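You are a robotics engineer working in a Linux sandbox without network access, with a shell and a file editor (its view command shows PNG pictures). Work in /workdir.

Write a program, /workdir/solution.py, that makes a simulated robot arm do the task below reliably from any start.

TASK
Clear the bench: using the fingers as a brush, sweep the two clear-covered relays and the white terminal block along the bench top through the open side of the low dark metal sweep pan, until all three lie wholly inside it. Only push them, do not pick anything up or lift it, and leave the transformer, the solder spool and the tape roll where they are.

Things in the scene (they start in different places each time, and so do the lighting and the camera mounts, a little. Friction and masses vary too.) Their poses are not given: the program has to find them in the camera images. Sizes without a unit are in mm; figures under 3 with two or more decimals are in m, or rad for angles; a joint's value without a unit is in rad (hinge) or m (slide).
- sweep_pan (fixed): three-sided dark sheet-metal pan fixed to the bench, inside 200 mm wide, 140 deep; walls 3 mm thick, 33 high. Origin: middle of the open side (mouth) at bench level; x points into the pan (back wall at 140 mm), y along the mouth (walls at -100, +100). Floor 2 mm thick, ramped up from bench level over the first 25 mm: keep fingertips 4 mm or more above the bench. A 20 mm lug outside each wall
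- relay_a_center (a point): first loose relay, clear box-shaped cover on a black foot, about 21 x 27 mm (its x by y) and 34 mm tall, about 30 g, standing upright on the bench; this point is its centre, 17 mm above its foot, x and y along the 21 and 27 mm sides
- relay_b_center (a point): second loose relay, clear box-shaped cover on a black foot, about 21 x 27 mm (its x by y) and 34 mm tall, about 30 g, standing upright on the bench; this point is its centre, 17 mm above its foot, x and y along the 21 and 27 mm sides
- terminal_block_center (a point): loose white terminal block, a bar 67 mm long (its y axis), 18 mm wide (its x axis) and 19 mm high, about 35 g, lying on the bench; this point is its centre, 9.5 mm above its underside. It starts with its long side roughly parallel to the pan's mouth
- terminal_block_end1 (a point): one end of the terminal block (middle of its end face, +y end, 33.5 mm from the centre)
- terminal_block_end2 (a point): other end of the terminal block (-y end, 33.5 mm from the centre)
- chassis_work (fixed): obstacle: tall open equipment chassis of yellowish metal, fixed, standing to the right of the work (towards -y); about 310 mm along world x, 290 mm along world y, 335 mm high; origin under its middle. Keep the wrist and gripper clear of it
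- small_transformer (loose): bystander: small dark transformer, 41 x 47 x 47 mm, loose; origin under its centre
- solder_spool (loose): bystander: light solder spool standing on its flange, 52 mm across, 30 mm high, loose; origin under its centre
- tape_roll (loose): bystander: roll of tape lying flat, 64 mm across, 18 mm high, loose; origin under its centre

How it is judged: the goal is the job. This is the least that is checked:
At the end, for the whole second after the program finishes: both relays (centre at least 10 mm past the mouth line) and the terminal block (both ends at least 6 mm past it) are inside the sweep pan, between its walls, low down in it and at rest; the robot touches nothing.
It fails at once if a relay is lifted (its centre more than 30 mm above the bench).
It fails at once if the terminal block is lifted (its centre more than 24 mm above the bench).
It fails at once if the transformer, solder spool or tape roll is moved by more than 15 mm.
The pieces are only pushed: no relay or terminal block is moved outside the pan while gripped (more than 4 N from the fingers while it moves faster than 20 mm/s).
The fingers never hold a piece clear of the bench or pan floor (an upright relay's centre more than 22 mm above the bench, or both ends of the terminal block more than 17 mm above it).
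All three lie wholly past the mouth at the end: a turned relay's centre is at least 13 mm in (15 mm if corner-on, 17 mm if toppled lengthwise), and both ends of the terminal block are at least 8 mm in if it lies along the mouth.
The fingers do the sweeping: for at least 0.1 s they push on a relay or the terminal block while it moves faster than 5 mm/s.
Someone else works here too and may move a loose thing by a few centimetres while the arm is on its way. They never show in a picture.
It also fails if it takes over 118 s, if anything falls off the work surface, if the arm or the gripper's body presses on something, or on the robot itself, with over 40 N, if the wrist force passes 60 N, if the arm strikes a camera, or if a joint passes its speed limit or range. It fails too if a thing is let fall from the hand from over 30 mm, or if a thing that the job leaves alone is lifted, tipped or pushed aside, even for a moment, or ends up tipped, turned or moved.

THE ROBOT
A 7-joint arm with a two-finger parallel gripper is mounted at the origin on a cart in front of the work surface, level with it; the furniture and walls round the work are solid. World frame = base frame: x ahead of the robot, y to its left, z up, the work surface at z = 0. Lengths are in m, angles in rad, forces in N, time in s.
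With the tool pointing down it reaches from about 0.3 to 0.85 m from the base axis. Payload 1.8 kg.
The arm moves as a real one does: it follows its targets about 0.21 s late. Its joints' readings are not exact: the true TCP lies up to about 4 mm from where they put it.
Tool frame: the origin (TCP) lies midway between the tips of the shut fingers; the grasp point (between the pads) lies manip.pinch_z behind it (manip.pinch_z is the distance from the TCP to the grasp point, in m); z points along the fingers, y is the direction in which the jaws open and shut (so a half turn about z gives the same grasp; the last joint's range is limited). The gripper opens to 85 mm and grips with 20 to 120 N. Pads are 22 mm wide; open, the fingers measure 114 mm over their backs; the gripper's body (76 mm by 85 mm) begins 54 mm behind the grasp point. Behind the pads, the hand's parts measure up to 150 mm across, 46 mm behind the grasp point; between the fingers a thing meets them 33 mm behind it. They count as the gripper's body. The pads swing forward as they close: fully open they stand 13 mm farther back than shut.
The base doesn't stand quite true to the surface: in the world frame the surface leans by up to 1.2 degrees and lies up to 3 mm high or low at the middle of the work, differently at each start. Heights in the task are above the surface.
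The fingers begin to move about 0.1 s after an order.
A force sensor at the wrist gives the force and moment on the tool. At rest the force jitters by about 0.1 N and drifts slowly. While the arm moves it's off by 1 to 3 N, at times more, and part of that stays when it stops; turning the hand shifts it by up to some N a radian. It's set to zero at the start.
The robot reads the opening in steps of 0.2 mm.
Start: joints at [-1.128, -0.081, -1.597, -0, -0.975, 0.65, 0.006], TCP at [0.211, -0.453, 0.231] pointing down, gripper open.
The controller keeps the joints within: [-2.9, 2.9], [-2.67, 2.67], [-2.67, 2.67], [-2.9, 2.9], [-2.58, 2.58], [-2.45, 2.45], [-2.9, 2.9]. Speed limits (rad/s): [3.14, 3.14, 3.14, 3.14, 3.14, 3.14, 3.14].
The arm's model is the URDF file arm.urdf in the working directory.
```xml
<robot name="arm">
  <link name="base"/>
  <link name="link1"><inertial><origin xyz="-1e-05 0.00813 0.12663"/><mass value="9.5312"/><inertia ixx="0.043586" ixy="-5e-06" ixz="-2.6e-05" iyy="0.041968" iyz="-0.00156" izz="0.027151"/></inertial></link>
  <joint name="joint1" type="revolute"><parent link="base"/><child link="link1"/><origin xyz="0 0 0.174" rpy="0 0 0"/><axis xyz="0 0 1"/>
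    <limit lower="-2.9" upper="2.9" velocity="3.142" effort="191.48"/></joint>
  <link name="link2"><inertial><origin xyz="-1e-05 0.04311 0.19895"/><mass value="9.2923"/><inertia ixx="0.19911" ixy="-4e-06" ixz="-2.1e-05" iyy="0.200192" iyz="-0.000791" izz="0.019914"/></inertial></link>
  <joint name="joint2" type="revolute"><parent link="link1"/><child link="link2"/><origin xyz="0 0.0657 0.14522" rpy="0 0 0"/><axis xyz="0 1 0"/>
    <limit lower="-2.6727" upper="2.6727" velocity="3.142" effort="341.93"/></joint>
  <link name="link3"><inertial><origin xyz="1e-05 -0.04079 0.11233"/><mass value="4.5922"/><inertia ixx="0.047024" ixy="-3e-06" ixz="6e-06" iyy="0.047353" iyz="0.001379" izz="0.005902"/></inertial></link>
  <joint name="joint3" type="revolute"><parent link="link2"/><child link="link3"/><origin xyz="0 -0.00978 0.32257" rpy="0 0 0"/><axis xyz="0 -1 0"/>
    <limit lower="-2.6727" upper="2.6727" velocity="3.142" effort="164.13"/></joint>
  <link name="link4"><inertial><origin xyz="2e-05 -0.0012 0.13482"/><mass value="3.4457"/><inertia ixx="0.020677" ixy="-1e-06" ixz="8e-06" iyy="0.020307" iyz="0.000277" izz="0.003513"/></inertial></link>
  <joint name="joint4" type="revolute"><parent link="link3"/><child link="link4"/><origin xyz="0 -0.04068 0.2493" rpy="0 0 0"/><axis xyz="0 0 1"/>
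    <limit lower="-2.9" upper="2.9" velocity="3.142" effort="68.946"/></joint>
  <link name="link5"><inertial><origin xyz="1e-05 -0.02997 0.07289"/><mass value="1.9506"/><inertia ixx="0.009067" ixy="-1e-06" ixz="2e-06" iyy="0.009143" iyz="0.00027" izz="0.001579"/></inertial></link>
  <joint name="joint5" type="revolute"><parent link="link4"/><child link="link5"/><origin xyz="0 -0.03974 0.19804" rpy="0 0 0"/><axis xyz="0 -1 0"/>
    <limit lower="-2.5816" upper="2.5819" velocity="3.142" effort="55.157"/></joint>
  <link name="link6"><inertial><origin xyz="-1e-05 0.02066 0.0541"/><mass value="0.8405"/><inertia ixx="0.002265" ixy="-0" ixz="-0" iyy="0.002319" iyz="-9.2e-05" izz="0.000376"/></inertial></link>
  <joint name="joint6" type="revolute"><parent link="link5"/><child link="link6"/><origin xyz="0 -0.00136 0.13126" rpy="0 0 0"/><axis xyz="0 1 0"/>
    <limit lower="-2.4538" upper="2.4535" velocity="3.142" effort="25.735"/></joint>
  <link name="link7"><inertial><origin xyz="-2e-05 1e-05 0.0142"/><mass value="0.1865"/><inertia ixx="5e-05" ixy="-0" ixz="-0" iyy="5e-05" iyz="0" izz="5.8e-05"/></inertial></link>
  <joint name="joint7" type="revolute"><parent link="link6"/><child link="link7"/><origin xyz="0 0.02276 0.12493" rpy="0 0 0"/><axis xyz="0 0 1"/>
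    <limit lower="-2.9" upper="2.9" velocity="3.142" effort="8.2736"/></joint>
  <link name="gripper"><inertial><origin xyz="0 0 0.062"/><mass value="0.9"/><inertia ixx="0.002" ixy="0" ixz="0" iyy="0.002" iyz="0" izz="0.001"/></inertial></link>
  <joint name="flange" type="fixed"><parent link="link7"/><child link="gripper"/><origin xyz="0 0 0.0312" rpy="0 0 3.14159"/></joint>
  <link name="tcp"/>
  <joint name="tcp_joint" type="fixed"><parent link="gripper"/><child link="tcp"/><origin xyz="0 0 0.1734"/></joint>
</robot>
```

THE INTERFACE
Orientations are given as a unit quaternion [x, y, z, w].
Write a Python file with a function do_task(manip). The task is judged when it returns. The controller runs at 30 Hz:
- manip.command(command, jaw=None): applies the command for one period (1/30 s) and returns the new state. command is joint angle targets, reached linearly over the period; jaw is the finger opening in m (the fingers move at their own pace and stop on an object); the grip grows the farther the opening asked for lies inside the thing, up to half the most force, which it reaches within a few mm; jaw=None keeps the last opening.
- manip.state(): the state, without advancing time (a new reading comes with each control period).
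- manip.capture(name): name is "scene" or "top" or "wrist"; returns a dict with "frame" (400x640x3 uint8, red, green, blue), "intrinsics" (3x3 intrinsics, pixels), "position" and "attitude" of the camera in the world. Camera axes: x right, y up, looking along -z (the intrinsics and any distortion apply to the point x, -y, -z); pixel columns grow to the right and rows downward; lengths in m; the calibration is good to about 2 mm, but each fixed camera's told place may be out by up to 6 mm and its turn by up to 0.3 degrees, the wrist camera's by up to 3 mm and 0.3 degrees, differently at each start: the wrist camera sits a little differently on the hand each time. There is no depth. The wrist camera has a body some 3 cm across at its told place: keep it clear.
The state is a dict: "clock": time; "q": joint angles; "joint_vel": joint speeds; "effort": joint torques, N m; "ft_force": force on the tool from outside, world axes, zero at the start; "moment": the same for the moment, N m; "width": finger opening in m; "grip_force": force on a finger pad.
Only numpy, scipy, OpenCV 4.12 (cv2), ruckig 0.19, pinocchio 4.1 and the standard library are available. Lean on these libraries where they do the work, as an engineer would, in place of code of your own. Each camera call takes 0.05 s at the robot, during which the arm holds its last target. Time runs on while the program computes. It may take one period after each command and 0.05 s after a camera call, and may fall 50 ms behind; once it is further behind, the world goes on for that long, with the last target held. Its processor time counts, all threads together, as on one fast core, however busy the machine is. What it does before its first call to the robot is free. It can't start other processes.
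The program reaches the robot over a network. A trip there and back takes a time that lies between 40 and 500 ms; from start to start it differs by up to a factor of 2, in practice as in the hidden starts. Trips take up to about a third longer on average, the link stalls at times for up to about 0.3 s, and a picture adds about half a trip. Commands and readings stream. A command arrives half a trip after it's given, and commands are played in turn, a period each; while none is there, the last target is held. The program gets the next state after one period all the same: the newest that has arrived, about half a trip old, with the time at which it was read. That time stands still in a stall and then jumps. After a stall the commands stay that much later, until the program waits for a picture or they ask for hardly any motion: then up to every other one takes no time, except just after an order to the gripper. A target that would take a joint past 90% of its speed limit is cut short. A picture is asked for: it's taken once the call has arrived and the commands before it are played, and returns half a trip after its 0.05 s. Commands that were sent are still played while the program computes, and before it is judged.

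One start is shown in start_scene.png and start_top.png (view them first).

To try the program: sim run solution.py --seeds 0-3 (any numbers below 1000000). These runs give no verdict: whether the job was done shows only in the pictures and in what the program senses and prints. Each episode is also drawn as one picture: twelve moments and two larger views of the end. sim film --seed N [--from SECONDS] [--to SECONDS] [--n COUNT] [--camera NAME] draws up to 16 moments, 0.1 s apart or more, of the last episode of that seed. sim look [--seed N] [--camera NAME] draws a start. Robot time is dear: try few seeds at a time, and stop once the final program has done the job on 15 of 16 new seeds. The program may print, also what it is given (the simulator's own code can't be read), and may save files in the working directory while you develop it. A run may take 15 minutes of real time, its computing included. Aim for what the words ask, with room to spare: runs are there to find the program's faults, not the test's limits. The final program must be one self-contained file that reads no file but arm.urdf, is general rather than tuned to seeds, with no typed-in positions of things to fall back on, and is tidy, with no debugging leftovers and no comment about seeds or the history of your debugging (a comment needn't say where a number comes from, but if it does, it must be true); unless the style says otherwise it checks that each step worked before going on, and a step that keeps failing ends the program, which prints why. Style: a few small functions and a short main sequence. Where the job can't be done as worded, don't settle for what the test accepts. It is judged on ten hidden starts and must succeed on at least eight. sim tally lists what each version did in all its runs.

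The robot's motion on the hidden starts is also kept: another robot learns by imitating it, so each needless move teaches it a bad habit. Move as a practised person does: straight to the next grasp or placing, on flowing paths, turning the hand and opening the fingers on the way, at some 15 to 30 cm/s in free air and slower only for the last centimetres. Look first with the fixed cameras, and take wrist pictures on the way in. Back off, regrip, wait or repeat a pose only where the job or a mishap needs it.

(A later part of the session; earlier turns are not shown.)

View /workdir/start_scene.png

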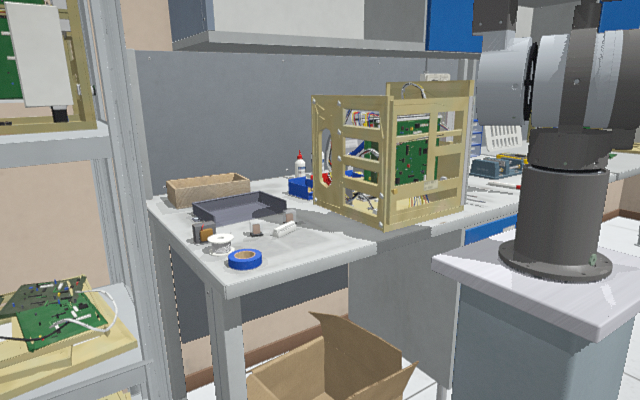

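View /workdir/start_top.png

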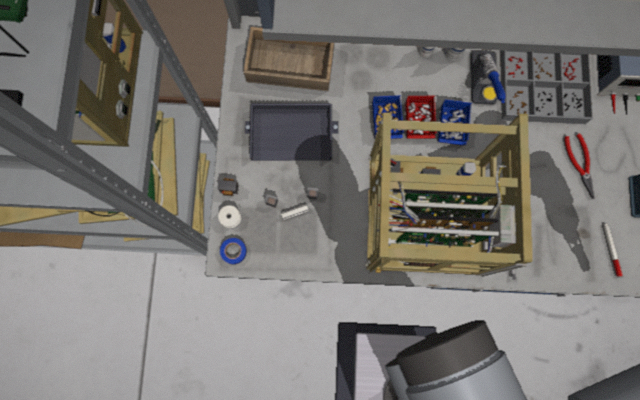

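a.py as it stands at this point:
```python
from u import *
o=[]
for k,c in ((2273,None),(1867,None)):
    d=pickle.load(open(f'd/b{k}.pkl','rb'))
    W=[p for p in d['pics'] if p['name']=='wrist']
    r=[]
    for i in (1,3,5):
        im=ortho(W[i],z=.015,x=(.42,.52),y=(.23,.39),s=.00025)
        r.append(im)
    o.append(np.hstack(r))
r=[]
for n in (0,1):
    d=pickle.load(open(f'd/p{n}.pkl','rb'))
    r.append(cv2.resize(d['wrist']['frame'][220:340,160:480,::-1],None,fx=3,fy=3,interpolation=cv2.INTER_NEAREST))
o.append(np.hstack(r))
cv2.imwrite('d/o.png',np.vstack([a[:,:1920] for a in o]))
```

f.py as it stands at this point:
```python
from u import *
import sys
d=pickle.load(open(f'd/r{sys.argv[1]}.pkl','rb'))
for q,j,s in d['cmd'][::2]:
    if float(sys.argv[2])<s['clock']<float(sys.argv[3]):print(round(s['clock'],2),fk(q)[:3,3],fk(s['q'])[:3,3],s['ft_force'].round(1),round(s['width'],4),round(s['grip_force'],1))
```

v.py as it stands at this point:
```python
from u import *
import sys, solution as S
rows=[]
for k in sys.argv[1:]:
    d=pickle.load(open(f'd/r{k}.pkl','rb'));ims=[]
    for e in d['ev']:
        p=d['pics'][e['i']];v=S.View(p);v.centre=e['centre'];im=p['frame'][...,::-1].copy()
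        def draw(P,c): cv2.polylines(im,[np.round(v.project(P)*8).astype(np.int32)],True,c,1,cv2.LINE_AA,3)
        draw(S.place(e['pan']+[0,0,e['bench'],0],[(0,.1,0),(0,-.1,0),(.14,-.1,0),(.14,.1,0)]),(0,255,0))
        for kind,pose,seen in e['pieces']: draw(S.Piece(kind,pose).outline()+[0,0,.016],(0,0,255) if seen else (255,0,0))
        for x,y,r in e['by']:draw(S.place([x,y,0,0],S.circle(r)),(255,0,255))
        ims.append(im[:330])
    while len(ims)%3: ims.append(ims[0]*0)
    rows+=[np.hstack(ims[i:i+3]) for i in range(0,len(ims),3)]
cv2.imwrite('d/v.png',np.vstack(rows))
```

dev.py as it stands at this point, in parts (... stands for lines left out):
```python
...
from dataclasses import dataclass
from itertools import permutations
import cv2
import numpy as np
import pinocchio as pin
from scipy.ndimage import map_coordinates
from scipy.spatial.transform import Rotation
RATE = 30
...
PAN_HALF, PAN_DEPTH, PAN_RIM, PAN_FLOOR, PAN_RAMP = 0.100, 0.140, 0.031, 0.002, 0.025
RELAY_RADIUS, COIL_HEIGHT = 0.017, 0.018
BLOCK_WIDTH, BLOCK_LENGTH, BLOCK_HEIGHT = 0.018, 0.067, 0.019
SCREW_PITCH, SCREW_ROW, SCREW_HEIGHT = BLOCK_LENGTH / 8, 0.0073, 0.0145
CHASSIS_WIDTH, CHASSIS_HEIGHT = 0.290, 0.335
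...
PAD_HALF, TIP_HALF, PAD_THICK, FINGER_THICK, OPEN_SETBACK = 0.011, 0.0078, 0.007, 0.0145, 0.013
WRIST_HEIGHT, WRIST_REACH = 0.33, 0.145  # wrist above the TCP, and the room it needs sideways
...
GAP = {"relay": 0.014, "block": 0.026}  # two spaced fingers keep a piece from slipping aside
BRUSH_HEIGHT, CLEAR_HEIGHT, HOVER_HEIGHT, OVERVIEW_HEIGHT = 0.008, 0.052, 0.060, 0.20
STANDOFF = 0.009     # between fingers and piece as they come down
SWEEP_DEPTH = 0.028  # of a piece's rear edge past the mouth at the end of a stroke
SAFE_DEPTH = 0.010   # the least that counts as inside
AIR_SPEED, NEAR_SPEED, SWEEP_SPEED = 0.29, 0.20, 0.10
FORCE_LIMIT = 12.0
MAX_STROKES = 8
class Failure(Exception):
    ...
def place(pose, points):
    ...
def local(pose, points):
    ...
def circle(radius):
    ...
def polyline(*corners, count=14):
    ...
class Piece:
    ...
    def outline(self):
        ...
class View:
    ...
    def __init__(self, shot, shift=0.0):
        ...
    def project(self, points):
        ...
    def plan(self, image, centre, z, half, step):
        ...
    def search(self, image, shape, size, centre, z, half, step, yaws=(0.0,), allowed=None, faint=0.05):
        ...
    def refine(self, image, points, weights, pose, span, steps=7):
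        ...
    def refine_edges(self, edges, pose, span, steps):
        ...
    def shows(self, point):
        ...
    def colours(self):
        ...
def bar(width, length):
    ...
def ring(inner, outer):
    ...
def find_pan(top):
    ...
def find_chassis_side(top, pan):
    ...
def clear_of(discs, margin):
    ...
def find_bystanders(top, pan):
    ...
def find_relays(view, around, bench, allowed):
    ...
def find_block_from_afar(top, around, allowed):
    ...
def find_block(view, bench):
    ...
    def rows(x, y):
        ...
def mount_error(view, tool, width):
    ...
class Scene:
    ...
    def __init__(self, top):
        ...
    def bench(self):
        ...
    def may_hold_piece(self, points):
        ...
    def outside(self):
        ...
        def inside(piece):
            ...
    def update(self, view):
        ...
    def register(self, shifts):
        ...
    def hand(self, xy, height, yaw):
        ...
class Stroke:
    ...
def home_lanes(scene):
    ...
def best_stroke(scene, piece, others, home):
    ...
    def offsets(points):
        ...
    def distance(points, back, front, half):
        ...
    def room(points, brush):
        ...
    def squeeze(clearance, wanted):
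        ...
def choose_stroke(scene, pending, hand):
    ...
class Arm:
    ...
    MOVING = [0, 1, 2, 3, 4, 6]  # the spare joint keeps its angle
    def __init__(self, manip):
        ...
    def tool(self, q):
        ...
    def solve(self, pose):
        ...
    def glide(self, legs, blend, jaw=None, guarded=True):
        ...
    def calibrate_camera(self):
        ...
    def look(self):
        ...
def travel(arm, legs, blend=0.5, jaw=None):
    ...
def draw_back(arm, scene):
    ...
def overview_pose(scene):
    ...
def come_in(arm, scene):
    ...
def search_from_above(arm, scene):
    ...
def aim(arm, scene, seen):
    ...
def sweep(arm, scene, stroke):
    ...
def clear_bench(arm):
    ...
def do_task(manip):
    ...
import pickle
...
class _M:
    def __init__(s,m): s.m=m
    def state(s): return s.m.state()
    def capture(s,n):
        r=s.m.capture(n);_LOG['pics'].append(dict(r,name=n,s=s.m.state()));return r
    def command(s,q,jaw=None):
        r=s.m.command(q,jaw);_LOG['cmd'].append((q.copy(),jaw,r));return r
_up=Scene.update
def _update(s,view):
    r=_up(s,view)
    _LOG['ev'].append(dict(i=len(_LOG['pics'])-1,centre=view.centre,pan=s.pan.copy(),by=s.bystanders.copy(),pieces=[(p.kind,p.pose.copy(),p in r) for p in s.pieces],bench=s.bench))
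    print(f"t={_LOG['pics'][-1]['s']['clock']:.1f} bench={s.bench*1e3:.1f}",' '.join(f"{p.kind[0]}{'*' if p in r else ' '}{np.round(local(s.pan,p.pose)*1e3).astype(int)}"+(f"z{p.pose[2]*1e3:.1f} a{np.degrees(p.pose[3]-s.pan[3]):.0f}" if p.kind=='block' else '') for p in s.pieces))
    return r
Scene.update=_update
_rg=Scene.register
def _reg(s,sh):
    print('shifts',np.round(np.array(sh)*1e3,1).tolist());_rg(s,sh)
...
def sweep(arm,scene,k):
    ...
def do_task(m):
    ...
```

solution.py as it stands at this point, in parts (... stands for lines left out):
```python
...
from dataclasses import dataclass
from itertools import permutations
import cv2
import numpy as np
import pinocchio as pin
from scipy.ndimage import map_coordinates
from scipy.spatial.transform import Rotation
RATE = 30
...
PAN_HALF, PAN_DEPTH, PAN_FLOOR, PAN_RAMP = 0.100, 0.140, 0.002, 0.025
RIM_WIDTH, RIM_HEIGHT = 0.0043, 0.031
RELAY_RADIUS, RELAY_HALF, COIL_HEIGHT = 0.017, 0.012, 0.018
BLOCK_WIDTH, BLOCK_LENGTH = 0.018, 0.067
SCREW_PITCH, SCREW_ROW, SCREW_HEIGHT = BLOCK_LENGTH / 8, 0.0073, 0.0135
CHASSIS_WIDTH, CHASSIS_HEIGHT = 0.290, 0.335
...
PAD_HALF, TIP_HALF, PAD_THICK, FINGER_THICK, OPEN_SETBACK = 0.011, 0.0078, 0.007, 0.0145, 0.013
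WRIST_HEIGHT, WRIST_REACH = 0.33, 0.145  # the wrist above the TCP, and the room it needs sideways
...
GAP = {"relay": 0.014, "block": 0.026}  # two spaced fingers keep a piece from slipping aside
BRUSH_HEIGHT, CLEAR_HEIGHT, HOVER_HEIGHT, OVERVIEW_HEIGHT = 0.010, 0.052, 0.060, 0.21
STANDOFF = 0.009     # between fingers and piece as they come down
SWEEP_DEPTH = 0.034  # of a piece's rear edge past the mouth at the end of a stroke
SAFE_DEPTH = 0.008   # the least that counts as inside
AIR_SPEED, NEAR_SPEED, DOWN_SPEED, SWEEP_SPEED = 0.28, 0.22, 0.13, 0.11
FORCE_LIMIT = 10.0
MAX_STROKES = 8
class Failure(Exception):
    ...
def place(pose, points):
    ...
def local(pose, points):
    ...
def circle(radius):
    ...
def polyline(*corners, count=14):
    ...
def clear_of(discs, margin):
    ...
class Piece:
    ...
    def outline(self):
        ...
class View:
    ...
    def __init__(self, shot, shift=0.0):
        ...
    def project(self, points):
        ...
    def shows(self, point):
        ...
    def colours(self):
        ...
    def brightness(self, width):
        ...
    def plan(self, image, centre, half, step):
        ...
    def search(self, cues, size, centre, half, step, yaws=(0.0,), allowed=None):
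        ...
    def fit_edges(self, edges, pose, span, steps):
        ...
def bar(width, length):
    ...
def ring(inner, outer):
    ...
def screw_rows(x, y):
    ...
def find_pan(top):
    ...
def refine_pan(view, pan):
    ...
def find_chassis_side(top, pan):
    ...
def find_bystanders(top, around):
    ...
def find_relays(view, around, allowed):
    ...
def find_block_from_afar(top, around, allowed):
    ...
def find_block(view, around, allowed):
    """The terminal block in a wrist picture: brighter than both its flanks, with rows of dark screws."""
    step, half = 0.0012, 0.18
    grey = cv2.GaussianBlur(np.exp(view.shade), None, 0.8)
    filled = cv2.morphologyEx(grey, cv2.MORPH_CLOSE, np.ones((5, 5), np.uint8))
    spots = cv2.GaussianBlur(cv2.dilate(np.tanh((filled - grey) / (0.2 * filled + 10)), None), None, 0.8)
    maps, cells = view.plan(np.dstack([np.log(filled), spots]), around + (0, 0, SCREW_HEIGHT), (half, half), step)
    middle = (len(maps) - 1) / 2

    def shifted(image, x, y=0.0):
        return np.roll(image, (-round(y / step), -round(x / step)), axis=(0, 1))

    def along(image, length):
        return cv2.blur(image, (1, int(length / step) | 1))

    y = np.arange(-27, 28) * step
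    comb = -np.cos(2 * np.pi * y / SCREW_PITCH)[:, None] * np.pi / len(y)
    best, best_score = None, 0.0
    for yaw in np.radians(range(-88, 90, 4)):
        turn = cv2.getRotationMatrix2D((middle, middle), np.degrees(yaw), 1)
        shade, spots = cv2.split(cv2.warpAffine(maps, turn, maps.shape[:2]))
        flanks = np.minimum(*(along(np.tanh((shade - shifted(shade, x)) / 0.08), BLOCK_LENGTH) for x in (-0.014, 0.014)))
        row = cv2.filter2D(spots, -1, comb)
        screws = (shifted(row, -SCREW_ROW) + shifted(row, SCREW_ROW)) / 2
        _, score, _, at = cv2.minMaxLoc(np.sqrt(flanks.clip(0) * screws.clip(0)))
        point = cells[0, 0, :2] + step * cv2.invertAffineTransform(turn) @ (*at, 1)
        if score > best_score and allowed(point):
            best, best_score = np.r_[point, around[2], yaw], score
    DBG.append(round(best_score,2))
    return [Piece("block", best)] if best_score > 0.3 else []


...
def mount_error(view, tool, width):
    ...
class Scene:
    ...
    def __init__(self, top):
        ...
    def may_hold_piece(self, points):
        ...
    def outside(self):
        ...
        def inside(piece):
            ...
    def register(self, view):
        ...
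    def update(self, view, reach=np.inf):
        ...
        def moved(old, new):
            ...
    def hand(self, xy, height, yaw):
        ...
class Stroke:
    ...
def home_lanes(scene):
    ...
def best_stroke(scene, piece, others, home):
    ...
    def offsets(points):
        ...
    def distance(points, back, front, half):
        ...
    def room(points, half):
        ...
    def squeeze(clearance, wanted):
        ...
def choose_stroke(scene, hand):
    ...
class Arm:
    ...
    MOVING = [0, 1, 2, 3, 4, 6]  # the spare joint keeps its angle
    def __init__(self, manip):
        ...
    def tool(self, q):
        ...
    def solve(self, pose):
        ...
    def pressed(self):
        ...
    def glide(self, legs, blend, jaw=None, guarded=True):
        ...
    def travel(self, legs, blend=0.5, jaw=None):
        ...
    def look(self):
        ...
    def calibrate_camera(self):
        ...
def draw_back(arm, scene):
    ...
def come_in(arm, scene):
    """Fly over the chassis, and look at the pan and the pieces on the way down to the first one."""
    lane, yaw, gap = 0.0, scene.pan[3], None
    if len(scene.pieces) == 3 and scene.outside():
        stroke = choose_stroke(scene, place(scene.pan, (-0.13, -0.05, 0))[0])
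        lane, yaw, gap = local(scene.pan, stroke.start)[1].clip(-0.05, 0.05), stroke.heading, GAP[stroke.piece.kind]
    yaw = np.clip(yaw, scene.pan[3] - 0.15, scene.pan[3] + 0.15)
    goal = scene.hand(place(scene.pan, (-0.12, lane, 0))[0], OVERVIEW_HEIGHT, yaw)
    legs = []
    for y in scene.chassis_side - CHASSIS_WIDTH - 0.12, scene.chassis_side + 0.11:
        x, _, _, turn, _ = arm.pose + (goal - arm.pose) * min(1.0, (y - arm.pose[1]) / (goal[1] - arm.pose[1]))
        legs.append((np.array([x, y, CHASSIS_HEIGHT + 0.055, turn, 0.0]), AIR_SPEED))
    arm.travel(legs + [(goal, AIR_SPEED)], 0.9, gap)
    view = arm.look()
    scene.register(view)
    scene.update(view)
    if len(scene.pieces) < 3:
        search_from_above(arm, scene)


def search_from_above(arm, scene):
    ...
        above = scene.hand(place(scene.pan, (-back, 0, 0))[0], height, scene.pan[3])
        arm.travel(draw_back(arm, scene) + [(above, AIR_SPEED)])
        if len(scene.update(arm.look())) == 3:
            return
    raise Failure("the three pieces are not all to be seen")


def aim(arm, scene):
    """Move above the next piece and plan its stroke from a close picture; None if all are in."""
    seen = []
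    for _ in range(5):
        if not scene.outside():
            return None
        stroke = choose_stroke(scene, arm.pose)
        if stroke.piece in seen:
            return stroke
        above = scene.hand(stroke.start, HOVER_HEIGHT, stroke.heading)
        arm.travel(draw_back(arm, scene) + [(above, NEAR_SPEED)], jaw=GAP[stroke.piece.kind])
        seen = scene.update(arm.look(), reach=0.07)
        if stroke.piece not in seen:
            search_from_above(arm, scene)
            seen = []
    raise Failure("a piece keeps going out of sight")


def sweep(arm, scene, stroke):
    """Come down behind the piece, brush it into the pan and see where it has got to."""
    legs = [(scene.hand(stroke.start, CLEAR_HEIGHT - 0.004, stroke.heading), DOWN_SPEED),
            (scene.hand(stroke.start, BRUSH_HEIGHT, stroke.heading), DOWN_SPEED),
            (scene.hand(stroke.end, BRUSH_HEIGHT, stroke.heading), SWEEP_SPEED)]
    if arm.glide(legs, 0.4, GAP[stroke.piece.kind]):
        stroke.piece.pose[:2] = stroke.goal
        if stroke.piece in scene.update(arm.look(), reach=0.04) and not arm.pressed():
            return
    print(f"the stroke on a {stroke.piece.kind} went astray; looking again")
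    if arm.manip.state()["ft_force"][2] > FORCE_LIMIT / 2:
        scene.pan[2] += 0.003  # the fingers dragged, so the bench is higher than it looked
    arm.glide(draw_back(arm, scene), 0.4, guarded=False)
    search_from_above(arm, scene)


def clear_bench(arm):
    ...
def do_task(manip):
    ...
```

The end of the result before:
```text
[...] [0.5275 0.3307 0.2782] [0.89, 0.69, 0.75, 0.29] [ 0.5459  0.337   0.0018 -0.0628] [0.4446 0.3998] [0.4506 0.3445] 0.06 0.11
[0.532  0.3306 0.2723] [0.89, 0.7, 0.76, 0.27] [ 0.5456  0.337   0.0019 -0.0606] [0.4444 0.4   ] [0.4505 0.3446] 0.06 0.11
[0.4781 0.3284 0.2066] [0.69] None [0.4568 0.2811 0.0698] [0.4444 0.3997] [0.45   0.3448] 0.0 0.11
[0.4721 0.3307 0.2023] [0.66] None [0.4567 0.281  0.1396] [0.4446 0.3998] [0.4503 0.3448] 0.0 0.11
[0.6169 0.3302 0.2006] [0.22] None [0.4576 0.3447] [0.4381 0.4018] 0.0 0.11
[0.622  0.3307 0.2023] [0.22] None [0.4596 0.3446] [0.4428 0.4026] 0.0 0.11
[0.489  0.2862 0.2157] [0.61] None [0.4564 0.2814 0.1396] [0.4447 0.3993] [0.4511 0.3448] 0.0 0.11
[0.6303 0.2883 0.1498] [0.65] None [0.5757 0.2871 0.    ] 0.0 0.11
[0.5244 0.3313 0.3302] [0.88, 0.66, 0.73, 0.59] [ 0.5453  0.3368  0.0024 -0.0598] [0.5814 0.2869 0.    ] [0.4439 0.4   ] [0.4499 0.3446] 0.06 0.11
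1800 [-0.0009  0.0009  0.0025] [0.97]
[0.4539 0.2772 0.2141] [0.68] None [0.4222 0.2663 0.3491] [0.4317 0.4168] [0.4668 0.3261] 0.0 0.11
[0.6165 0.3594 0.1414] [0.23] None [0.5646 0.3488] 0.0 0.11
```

```bash
cd /workdir; python3 - <<'E'
s=open('solution.py').read()
a=s.index("    def along(image, length)");b=s.index("        point = cells[0, 0, :2] + step")
s=s[:a]+'''    def lighter(shade, x, y, size):
        """How surely patches of a size are lighter than those an offset away, from -1 to 1."""
        return cv2.blur(np.tanh((shade - shifted(shade, x, y)) / 0.08), tuple(int(s / step) | 1 for s in size))

    y = np.arange(-27, 28) * step
    comb = -np.cos(2 * np.pi * y / SCREW_PITCH)[:, None] * np.pi / len(y)
    best, best_score = None, 0.0
    for yaw in np.radians(range(-88, 90, 4)):
        turn = cv2.getRotationMatrix2D((middle, middle), np.degrees(yaw), 1)
        shade, spots = cv2.split(cv2.warpAffine(maps, turn, maps.shape[:2]))
        flanks = [lighter(shade, x, 0, (0.003, BLOCK_LENGTH)) for x in (-0.014, 0.014)]
        end = lighter(shade, 0, 0.008, (0.008, 0.002))
        ends = shifted(end, 0, BLOCK_LENGTH / 2 - 0.004) - shifted(end, 0, -BLOCK_LENGTH / 2 - 0.004)
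        outline = 0.3 * np.minimum(*flanks) + 0.2 * sum(flanks) + 0.15 * ends
        row = cv2.filter2D(spots, -1, comb)
        screws = (shifted(row, -SCREW_ROW) + shifted(row, SCREW_ROW)) / 2
        _, score, _, at = cv2.minMaxLoc(np.sqrt(outline.clip(0) * screws.clip(0)))
'''+s[b:]
open('solution.py','w').write(s)
E
python3 t.py
```

```text
2273 [0.0002 0.0029 0.0012] [0.89]
[0.49   0.3271 0.3648] [0.76, 0.59, 0.66, 0.48] [ 0.5545  0.3552 -0.0024  0.1486] [0.4534 0.3247 0.    ] [0.4361 0.4034] [0.435  0.2742] 0.06 0.12
[0.4915 0.3282 0.3615] [0.76, 0.61, 0.67, 0.48] [ 0.5543  0.3551 -0.0018  0.146 ] [ 0.4534  0.325  -0.0698] [0.4363 0.4035] [0.435  0.2742] 0.05 0.12
[0.5291 0.3284 0.2745] [0.83, 0.68, 0.71, 0.54] [ 0.5547  0.3553 -0.0019  0.1436] [0.4541 0.3248 0.    ] [0.4374 0.4031] [0.4359 0.2746] 0.06 0.12
[0.5315 0.3283 0.2715] [0.83, 0.68, 0.71, 0.53] [ 0.5549  0.3553 -0.002   0.1456] [0.4529 0.3247 0.    ] [0.4371 0.4033] [0.4359 0.2747] 0.06 0.12
[0.4775 0.326  0.2057] [0.72] None [0.4541 0.3248 0.    ] [0.4371 0.4029] [0.4357 0.2744] 0.0 0.12
[0.4714 0.3284 0.2015] [0.71] None [0.454  0.3248 0.    ] [0.4371 0.4027] [0.4358 0.2745] 0.0 0.12
[0.6163 0.3278 0.1996] [0.51] None [0.4537 0.3338 0.    ] 0.0 0.12
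[0.6213 0.3283 0.2014] [0.42] None [0.4551 0.3331 0.    ] 0.0 0.12
[0.4673 0.2915 0.2142] [0.69] None [0.4535 0.3239 0.    ] [0.4367 0.402 ] [0.4352 0.2737] 0.0 0.12
[0.6437 0.3076 0.1478] [0.26] None [0.5927 0.3057] 0.0 0.12
[0.4927 0.3271 0.2018] [0.72] None [0.4656 0.3318 0.6981] [0.4369 0.4023] 0.0 0.12
[0.6368 0.3699 0.148 ] [0.67] None [0.5865 0.3564 0.2094] [0.5987 0.307 ] 0.0 0.12
[0.4724 0.4004 0.202 ] [0.18] None [0.4362 0.4031] 0.0 0.12
[0.629  0.4114 0.148 ] [0.71] None [0.5921 0.3578 0.2094] [0.5984 0.3078] [0.5783 0.412 ] 0.0 0.12
1867 [0.0014 0.0005 0.0008] [0.97]
[0.4899 0.3288 0.3666] [0.85, 0.63, 0.7, 0.48] [ 0.5454  0.3363  0.002  -0.0617] [0.4562 0.2802 0.1396] [0.4441 0.3995] [0.4317 0.339 ] 0.06 0.12
[0.492  0.3306 0.3623] [0.86, 0.64, 0.71, 0.48] [ 0.5454  0.3363  0.002  -0.0619] [0.4561 0.2805 0.1396] [0.444  0.3997] [0.4317 0.3389] 0.05 0.12
[0.5275 0.3307 0.2782] [0.89, 0.69, 0.75, 0.41] [ 0.5459  0.337   0.0018 -0.0628] [0.4576 0.2807 0.1396] [0.4446 0.3998] [0.4506 0.3445] 0.05 0.12
[0.532  0.3306 0.2723] [0.89, 0.7, 0.76, 0.31] [ 0.5456  0.337   0.0019 -0.0606] [0.4573 0.2811 0.1396] [0.4444 0.4   ] [0.4505 0.3446] 0.06 0.12
[0.4781 0.3284 0.2066] [0.69] None [0.4568 0.2811 0.0698] [0.4444 0.3997] [0.45   0.3448] 0.0 0.12
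[0.4721 0.3307 0.2023] [0.66] None [0.4567 0.281  0.1396] [0.4446 0.3998] [0.4503 0.3448] 0.0 0.12
[0.6169 0.3302 0.2006] [0.23] None [0.4576 0.3447] [0.4381 0.4018] 0.0 0.12
[0.622  0.3307 0.2023] [0.24] None [0.4596 0.3446] [0.4428 0.4026] 0.0 0.12
[0.489  0.2862 0.2157] [0.61] None [0.4564 0.2814 0.1396] [0.4447 0.3993] [0.4511 0.3448] 0.0 0.12
[0.6303 0.2883 0.1498] [0.65] None [0.5757 0.2871 0.    ] 0.0 0.12
[0.5244 0.3313 0.3302] [0.88, 0.66, 0.73, 0.59] [ 0.5453  0.3368  0.0024 -0.0598] [0.5814 0.2869 0.    ] [0.4439 0.4   ] [0.4499 0.3446] 0.05 0.12
1800 [-0.0009  0.0009  0.0025] [0.97]
[0.4539 0.2772 0.2141] [0.67] None [0.4194 0.2742 0.3491] [0.4317 0.4168] [0.4668 0.3261] 0.0 0.12
[0.6165 0.3594 0.1414] [0.23] None [0.5646 0.3488] 0.0 0.12
```

```bash
cd /workdir; python3 - <<'E'
s=open('solution.py').read()
s=s.replace("    DBG.append(round(best_score,2))\n","").replace("DBG=[]\n","").replace("best_score > 0.3 else","best_score > 0.32 else")
a=s.index("def aim(");b=s.index("def sweep(")
s=s[:a]+'''def aim(arm, scene):
    """Move above the next piece and plan its stroke from a fresh picture; None if all are in."""
    seen = []
    for _ in range(5):
        if not scene.outside():
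            return None
        stroke = choose_stroke(scene, arm.pose)
        if stroke.piece in seen:
            return stroke
        above = scene.hand(stroke.start, HOVER_HEIGHT, stroke.heading)
        arm.travel(draw_back(arm, scene) + [(above, NEAR_SPEED)], jaw=GAP[stroke.piece.kind])
        seen = scene.update(arm.look(), reach=0.07)
        if stroke.piece not in seen:
            search_from_above(arm, scene)
            seen = scene.pieces
    raise Failure("the next piece keeps going out of sight")


'''+s[b:]
s=s.replace("CLEAR_HEIGHT - 0.004, stroke.heading), DOWN_SPEED)","CLEAR_HEIGHT - 0.004, stroke.heading), NEAR_SPEED)")
s=s.replace("    if len(scene.pieces) == 3 and scene.outside():","    if len(scene.pieces) == 3 and scene.outside():")
open('solution.py','w').write(s)
s=open('wrap.txt').read()
s=s.replace("def _update(s,view):\n    r=_up(s,view)","def _update(s,view,reach=np.inf):\n    r=_up(s,view,reach)").replace("bench=s.bench","bench=0").replace(" bench={s.bench*1e3:.1f}","").replace("z{p.pose[2]*1e3:.1f} ","")
s=s.replace("""    print('shifts',np.round(np.array(sh)*1e3,1).tolist());_rg(s,sh)""","""    p=s.pan.copy();_rg(s,sh);print('pan',s.pan.round(4),'shift',np.round((s.pan-p)*1e3,1),'side',round(s.chassis_side,3))""")
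open('wrap.txt','w').write(s)
E
mkdir d/old; cp d/r*.pkl d/old; cat solution.py wrap.txt > dev.py; sim run dev.py --seeds 2-6
```

```text
seed 2: ran (15.01 s, 0.73 s of it while the program computed)
  peaks (forces smoothed over 0.04 s; joint_speed as a share of its limit): {'wrist_N': 14.42, 'joint_speed': 0.26}; upsets: ['relay_a was moved 19 mm at 8.2 s']
  printed:
    pan [ 0.5453  0.3364  0.0017 -0.0636] shift [-9.2  3.5  1.7 -5.7] side 0.144
    t=6.9 r*[-113   -5] r*[-104   56] b*[-85 -61]a12
    t=9.2 r*[-94   2] r*[-104   55] b*[-84 -61]a12
      sweep block to [ 47. -45.] head 3 cost 0.07 from hand [0. 1.] lean 1.8 mount [1.4 0.5 0.8]
    t=12.3 r [-94   2] r [-104   55] b*[ 39 -44]a4
    the stroke on a block went astray; looking again
    stopped: the hand met something in free air
    log 1867
seed 3: ran (24.06 s, 1.07 s of it while the program computed)
  peaks (forces smoothed over 0.04 s; joint_speed as a share of its limit): {'wrist_N': 27.09, 'joint_speed': 0.28}; upsets: ['relay_a was moved 25 mm at 5.6 s']
  printed:
    pan [ 0.539   0.336  -0.0011  0.0566] shift [-4.1  6.8 -1.1 -1.3] side 0.14
    t=6.1 r*[-74  -5] r*[-103   88] b*[-124  -54]a21
    t=8.3 r*[-73  -6] r*[-102   88] b [-124  -54]a21
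      sweep relay to [49. 15.] head 13 cost 0.09 from hand [ 1. -1.] lean 0.0 mount [-0.9  0.9  2.5]
    t=11.1 r*[39 16] r [-102   88] b [-124  -54]a21
    t=13.4 r [39 16] r*[-103   89] b*[-123  -53]a17
      sweep relay to [50. 50.] head -11 cost 1.36 from hand [-1.  2.] lean 0.0 mount [-0.9  0.9  2.5]
    t=16.6 r*[45 17] r*[42 57] b [-123  -53]a17
    t=19.1 r [45 17] r [42 57] b*[-124  -55]a17
      sweep block to [ 45. -45.] head 7 cost 0.04 from hand [-0. -2.] lean 2.2 mount [-0.9  0.9  2.5]
    the stroke on a block went astray; looking again
    stopped: the hand met something in free air
    log 1800
seed 4: ran (28.01 s, 1.25 s of it while the program computed)
  peaks (forces smoothed over 0.04 s; joint_speed as a share of its limit): {'wrist_N': 1.49, 'joint_speed': 0.26}
  printed:
    pan [ 5.687e-01  3.434e-01  1.000e-04 -6.080e-02] shift [2.2 2.7 0.1 9. ] side 0.143
    t=7.2 r*[-130   52] r*[-108  -77] b*[-93 -12]a-5
    t=9.6 r*[-129   52] r*[-108  -77] b*[-92 -11]a-5
      sweep relay to [ 48. -55.] head 5 cost 0.11 from hand [ 1. -0.] lean 3.2 mount [-1.5  0.9 -1.2]
    t=13.1 r [-129   52] r*[ 37 -54] b [-92 -11]a-5
    t=15.8 r*[-129   53] r [ 37 -54] b*[-92 -12]a-1
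      sweep block to [47.  5.] head 3 cost 0.09 from hand [ 2. -0.] lean 0.0 mount [-1.5  0.9 -1.2]
    t=19.0 r [-129   53] r*[ 43 -52] b*[39  7]a7
    t=21.6 r*[-129   52] r [ 43 -52] b [39  7]a7
      sweep relay to [47. 65.] head 1 cost 0.21 from hand [-0. -1.] lean 0.0 mount [-1.5  0.9 -1.2]
    t=25.2 r*[37 65] r*[ 43 -53] b*[45  6]a7
    all three pieces are in the pan
    log 2230
seed 5: ran (25.89 s, 1.27 s of it while the program computed)
  peaks (forces smoothed over 0.04 s; joint_speed as a share of its limit): {'wrist_N': 1.39, 'joint_speed': 0.26}
  printed:
    pan [ 0.5643  0.3505  0.0012 -0.0124] shift [-2.2  2.6  1.2  3.6] side 0.14
    t=6.3 r*[-149   -5] r*[-148  -80] b*[-121   55]a17
    t=8.4 r*[-148   -5] r*[-148  -80] b*[-120   54]a17
      sweep relay to [ 48. -55.] head 7 cost 0.1 from hand [-0. -1.] lean 3.0 mount [-3.   0.1 -0.3]
    t=11.9 r [-148   -5] r*[ 38 -54] b [-120   54]a17
    t=14.3 r*[-150   -5] r [ 38 -54] b*[-121   56]a17
      sweep relay to [ 46. -10.] head -2 cost 0.04 from hand [-2.  0.] lean 0.0 mount [-3.   0.1 -0.3]
    t=17.8 r*[36 -7] r*[ 43 -52] b [-121   56]a17
    t=20.1 r [36 -7] r [ 43 -52] b*[-122   55]a17
      sweep block to [45. 45.] head -4 cost 0.4 from hand [-0. -0.] lean 0.0 mount [-3.   0.1 -0.3]
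    t=23.3 r*[44 -8] r*[ 43 -52] b*[36 43]a-3
    all three pieces are in the pan
    log 1824
seed 6: ran (25.29 s, 1.29 s of it while the program computed)
  peaks (forces smoothed over 0.04 s; joint_speed as a share of its limit): {'wrist_N': 1.42, 'joint_speed': 0.26}
  printed:
    pan [ 0.5544  0.3388 -0.      0.008 ] shift [-5.6  4.4 -0.  -8. ] side 0.141
    t=6.4 r*[-143   70] r*[-93 -10] b*[-70 -59]a12
    t=8.5 r [-143   70] r*[-92 -11] b*[-69 -60]a12
      sweep block to [ 47. -45.] head 8 cost 0.08 from hand [ 1. -1.] lean 1.8 mount [-1.   0.   3.5]
    t=11.3 r [-143   70] r [-92 -11] b*[ 39 -44]a8
    t=13.6 r*[-143   70] r*[-93 -11] b [ 39 -44]a8
      sweep relay to [49. 15.] head 11 cost 0.09 from hand [-0. -1.] lean 0.0 mount [-1.   0.   3.5]
    t=16.7 r [-143   70] r*[39 18] b*[ 44 -44]a8
    t=19.1 r*[-143   70] r [39 18] b [ 44 -44]a8
      sweep relay to [47. 60.] head -3 cost 0.61 from hand [-0. -1.] lean 0.0 mount [-1.   0.   3.5]
    t=22.7 r*[36 54] r*[44 19] b*[ 44 -43]a8
    all three pieces are in the pan
    log 2090
seed 2 drawn, picture: /workdir/pics/film_16_2.png
seed 3 drawn, picture: /workdir/pics/film_16_3.png
seed 4 drawn, picture: /workdir/pics/film_16_4.png
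seed 5 drawn, picture: /workdir/pics/film_16_5.png
seed 6 drawn, picture: /workdir/pics/film_16_6.png
5 run
```

```bash
cd /workdir; python3 f.py 1867 10.5 16; echo; python3 f.py 1800 20.4 26; python3 v.py 1867 1800 2230
```

View /workdir/d/v.png

View /workdir/pics/film_16_3.png

```text
10.55 [0.4924 0.2831 0.012 ] [0.4258 0.2796 0.0281] [ 0.1  0.4 -0.7] 0.0259 0.0
10.55 [0.4995 0.2835 0.012 ] [0.4258 0.2796 0.0281] [ 0.1  0.4 -0.7] 0.0259 0.0
10.62 [0.5067 0.2839 0.012 ] [0.4268 0.2803 0.0219] [-0.4  0.5 -0.7] 0.0259 0.0
10.68 [0.5139 0.2843 0.012 ] [0.4294 0.2798 0.0166] [ 0.5  1.  -0.3] 0.0259 0.0
10.75 [0.5211 0.2847 0.012 ] [0.4313 0.2777 0.0115] [-0.7  0.2 -1.6] 0.0259 0.0
10.77 [0.5282 0.2851 0.0119] [0.4324 0.2774 0.0107] [-1.  -0.3 -1.5] 0.0259 0.0
10.78 [0.5354 0.2855 0.0119] [0.4331 0.2774 0.0105] [-1.  -0.1 -1.3] 0.0259 0.0
10.84 [0.5426 0.2859 0.0119] [0.4411 0.2782 0.0104] [-0.8 -0.5 -0.7] 0.0259 0.0
10.91 [0.5498 0.2863 0.0119] [0.4502 0.2798 0.0115] [-0.2 -0.1  0.3] 0.0259 0.0
10.97 [0.5567 0.2867 0.0119] [0.458  0.2808 0.012 ] [0.  0.4 0.3] 0.0259 0.0
11.22 [0.5628 0.2871 0.0119] [0.4859 0.2836 0.0123] [-0.3  0.6  0.5] 0.0259 0.1
11.25 [0.5669 0.2873 0.0118] [0.4893 0.2837 0.0122] [-0.9  0.3  0.2] 0.0259 0.4
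11.32 [0.5689 0.2874 0.0118] [0.4963 0.284  0.0122] [-1.3  0.1  1.8] 0.0259 0.9
11.38 [0.5694 0.2874 0.0118] [0.5036 0.2845 0.0122] [-0.8 -0.6  1.5] 0.0259 1.0
12.43 [0.5695 0.2874 0.0118] [0.5728 0.2886 0.0141] [-3.1 -0.1 13.4] 0.0259 6.0
12.49 [0.5693 0.2874 0.0121] [0.5729 0.2886 0.0142] [-3.1 -0.7 13.5] 0.0259 6.0
12.56 [0.5678 0.2873 0.0137] [0.5729 0.2886 0.0141] [-3.4 -0.4 13.6] 0.0259 6.0
12.62 [0.5641 0.2871 0.018 ] [0.5729 0.2886 0.0141] [-3.  -0.2 13.6] 0.0259 6.0
12.68 [0.5577 0.2868 0.0252] [0.5729 0.2886 0.0142] [-3.4 -0.4 13.6] 0.0259 6.0
12.75 [0.5495 0.2863 0.0344] [0.5729 0.2886 0.0141] [-3.2 -0.4 13.5] 0.0259 6.0
12.79 [0.5413 0.2859 0.0436] [0.5729 0.2886 0.0141] [-3.4 -0.5 13.4] 0.0259 6.0
12.84 [0.535  0.2855 0.0508] [0.5729 0.2886 0.0141] [-2.9 -0.4 13.5] 0.0259 6.0
12.91 [0.5312 0.2853 0.0551] [0.5729 0.2886 0.0141] [-3.  -0.3 13.5] 0.0259 6.0
12.97 [0.5298 0.2852 0.0567] [0.5729 0.2886 0.0141] [-3.5 -0.4 13.7] 0.0259 6.0
13.12 [0.5295 0.2852 0.0569] [0.5729 0.2886 0.0142] [-3.  -0.1 13.5] 0.0259 5.9

20.47 [0.4391 0.2766 0.0093] [0.3835 0.2702 0.0267] [-0.4 -0.3 -0.1] 0.0259 0.0
20.53 [0.4463 0.2775 0.0093] [0.3848 0.2701 0.0201] [-0.4 -0.2 -0.2] 0.0259 0.0
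20.54 [0.4535 0.2783 0.0093] [0.3851 0.2701 0.0195] [ 0.1 -0.2 -0.1] 0.0259 0.0
20.61 [0.4607 0.2791 0.0093] [0.3878 0.2699 0.0142] [0.9 1.  0.8] 0.0259 0.0
20.68 [0.4679 0.28   0.0092] [0.3896 0.268  0.009 ] [-1.5 -0.7 -1. ] 0.0259 0.0
20.77 [0.475  0.2808 0.0092] [0.399  0.2692 0.0078] [-1.6 -0.4 -1.1] 0.0259 0.0
20.83 [0.4822 0.2816 0.0092] [0.4082 0.2712 0.0089] [ 0.3 -0.2  0.3] 0.0259 0.0
20.88 [0.4894 0.2824 0.0092] [0.4143 0.2722 0.0093] [0.2 0.5 0.4] 0.0259 0.1
20.95 [0.4966 0.2833 0.0091] [0.4213 0.2734 0.0094] [ 0.1 -0.   1.2] 0.0259 0.4
21.02 [0.5038 0.2841 0.0091] [0.428  0.2745 0.0094] [-1.7  0.3  1.4] 0.0259 1.2
21.08 [0.5109 0.2849 0.0091] [0.4354 0.2757 0.0096] [-1.6 -0.1  2.8] 0.0259 1.4
21.15 [0.5181 0.2858 0.0091] [0.4426 0.2768 0.0097] [-1.5 -0.2  4.1] 0.0259 2.0
21.21 [0.5253 0.2866 0.009 ] [0.4491 0.2778 0.0098] [-0.8 -0.3  4.3] 0.0259 2.4
21.27 [0.5325 0.2874 0.009 ] [0.4566 0.2789 0.0099] [-1.7 -0.2  5.5] 0.0259 2.7
21.34 [0.5397 0.2882 0.009 ] [0.4643 0.2802 0.0101] [-2.2 -0.2  5.6] 0.0259 2.9
21.41 [0.5468 0.2891 0.0089] [0.4722 0.2814 0.0102] [-2.2  0.   7.3] 0.0259 3.2
21.48 [0.5538 0.2899 0.0089] [0.4799 0.2825 0.0104] [-1.7  0.6  8.2] 0.0259 3.4
21.54 [0.5598 0.2906 0.0089] [0.4869 0.2833 0.0105] [-3.5 -0.2  8.8] 0.0259 4.0
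21.61 [0.5622 0.2908 0.0089] [0.4941 0.2841 0.0106] [-3.1 -0.4 10.1] 0.0259 4.5
21.72 [0.562  0.2908 0.0091] [0.5059 0.2855 0.0108] [-2.9 -0.6 12.8] 0.0259 5.2
21.78 [0.5605 0.2906 0.0108] [0.5132 0.2863 0.011 ] [-3.1 -0.3 12.5] 0.0259 5.6
21.87 [0.5568 0.2902 0.015 ] [0.5222 0.2873 0.0111] [-3.3 -0.9 13.8] 0.0259 6.2
21.93 [0.5504 0.2895 0.0222] [0.5291 0.2881 0.0112] [-4.5 -0.5 15.7] 0.0259 6.7
21.98 [0.5423 0.2885 0.0314] [0.5335 0.2886 0.0113] [-4.8 -0.2 17.1] 0.0259 7.8
22.01 [0.5342 0.2876 0.0406] [0.5367 0.2889 0.0115] [-6.  -0.5 19.2] 0.0259 8.7
22.07 [0.5279 0.2869 0.0478] [0.5441 0.2899 0.0122] [-6.1 -0.8 21.8] 0.0259 9.9
22.13 [0.5241 0.2864 0.052 ] [0.5503 0.2907 0.0128] [-6.6 -1.4 24.3] 0.0259 10.9
22.19 [0.5227 0.2863 0.0536] [0.5561 0.2914 0.0133] [-7.  -0.8 27. ] 0.0259 12.2
22.26 [0.5225 0.2863 0.0539] [0.562  0.2922 0.0137] [-3.4 -0.2 23.4] 0.0259 9.7
```

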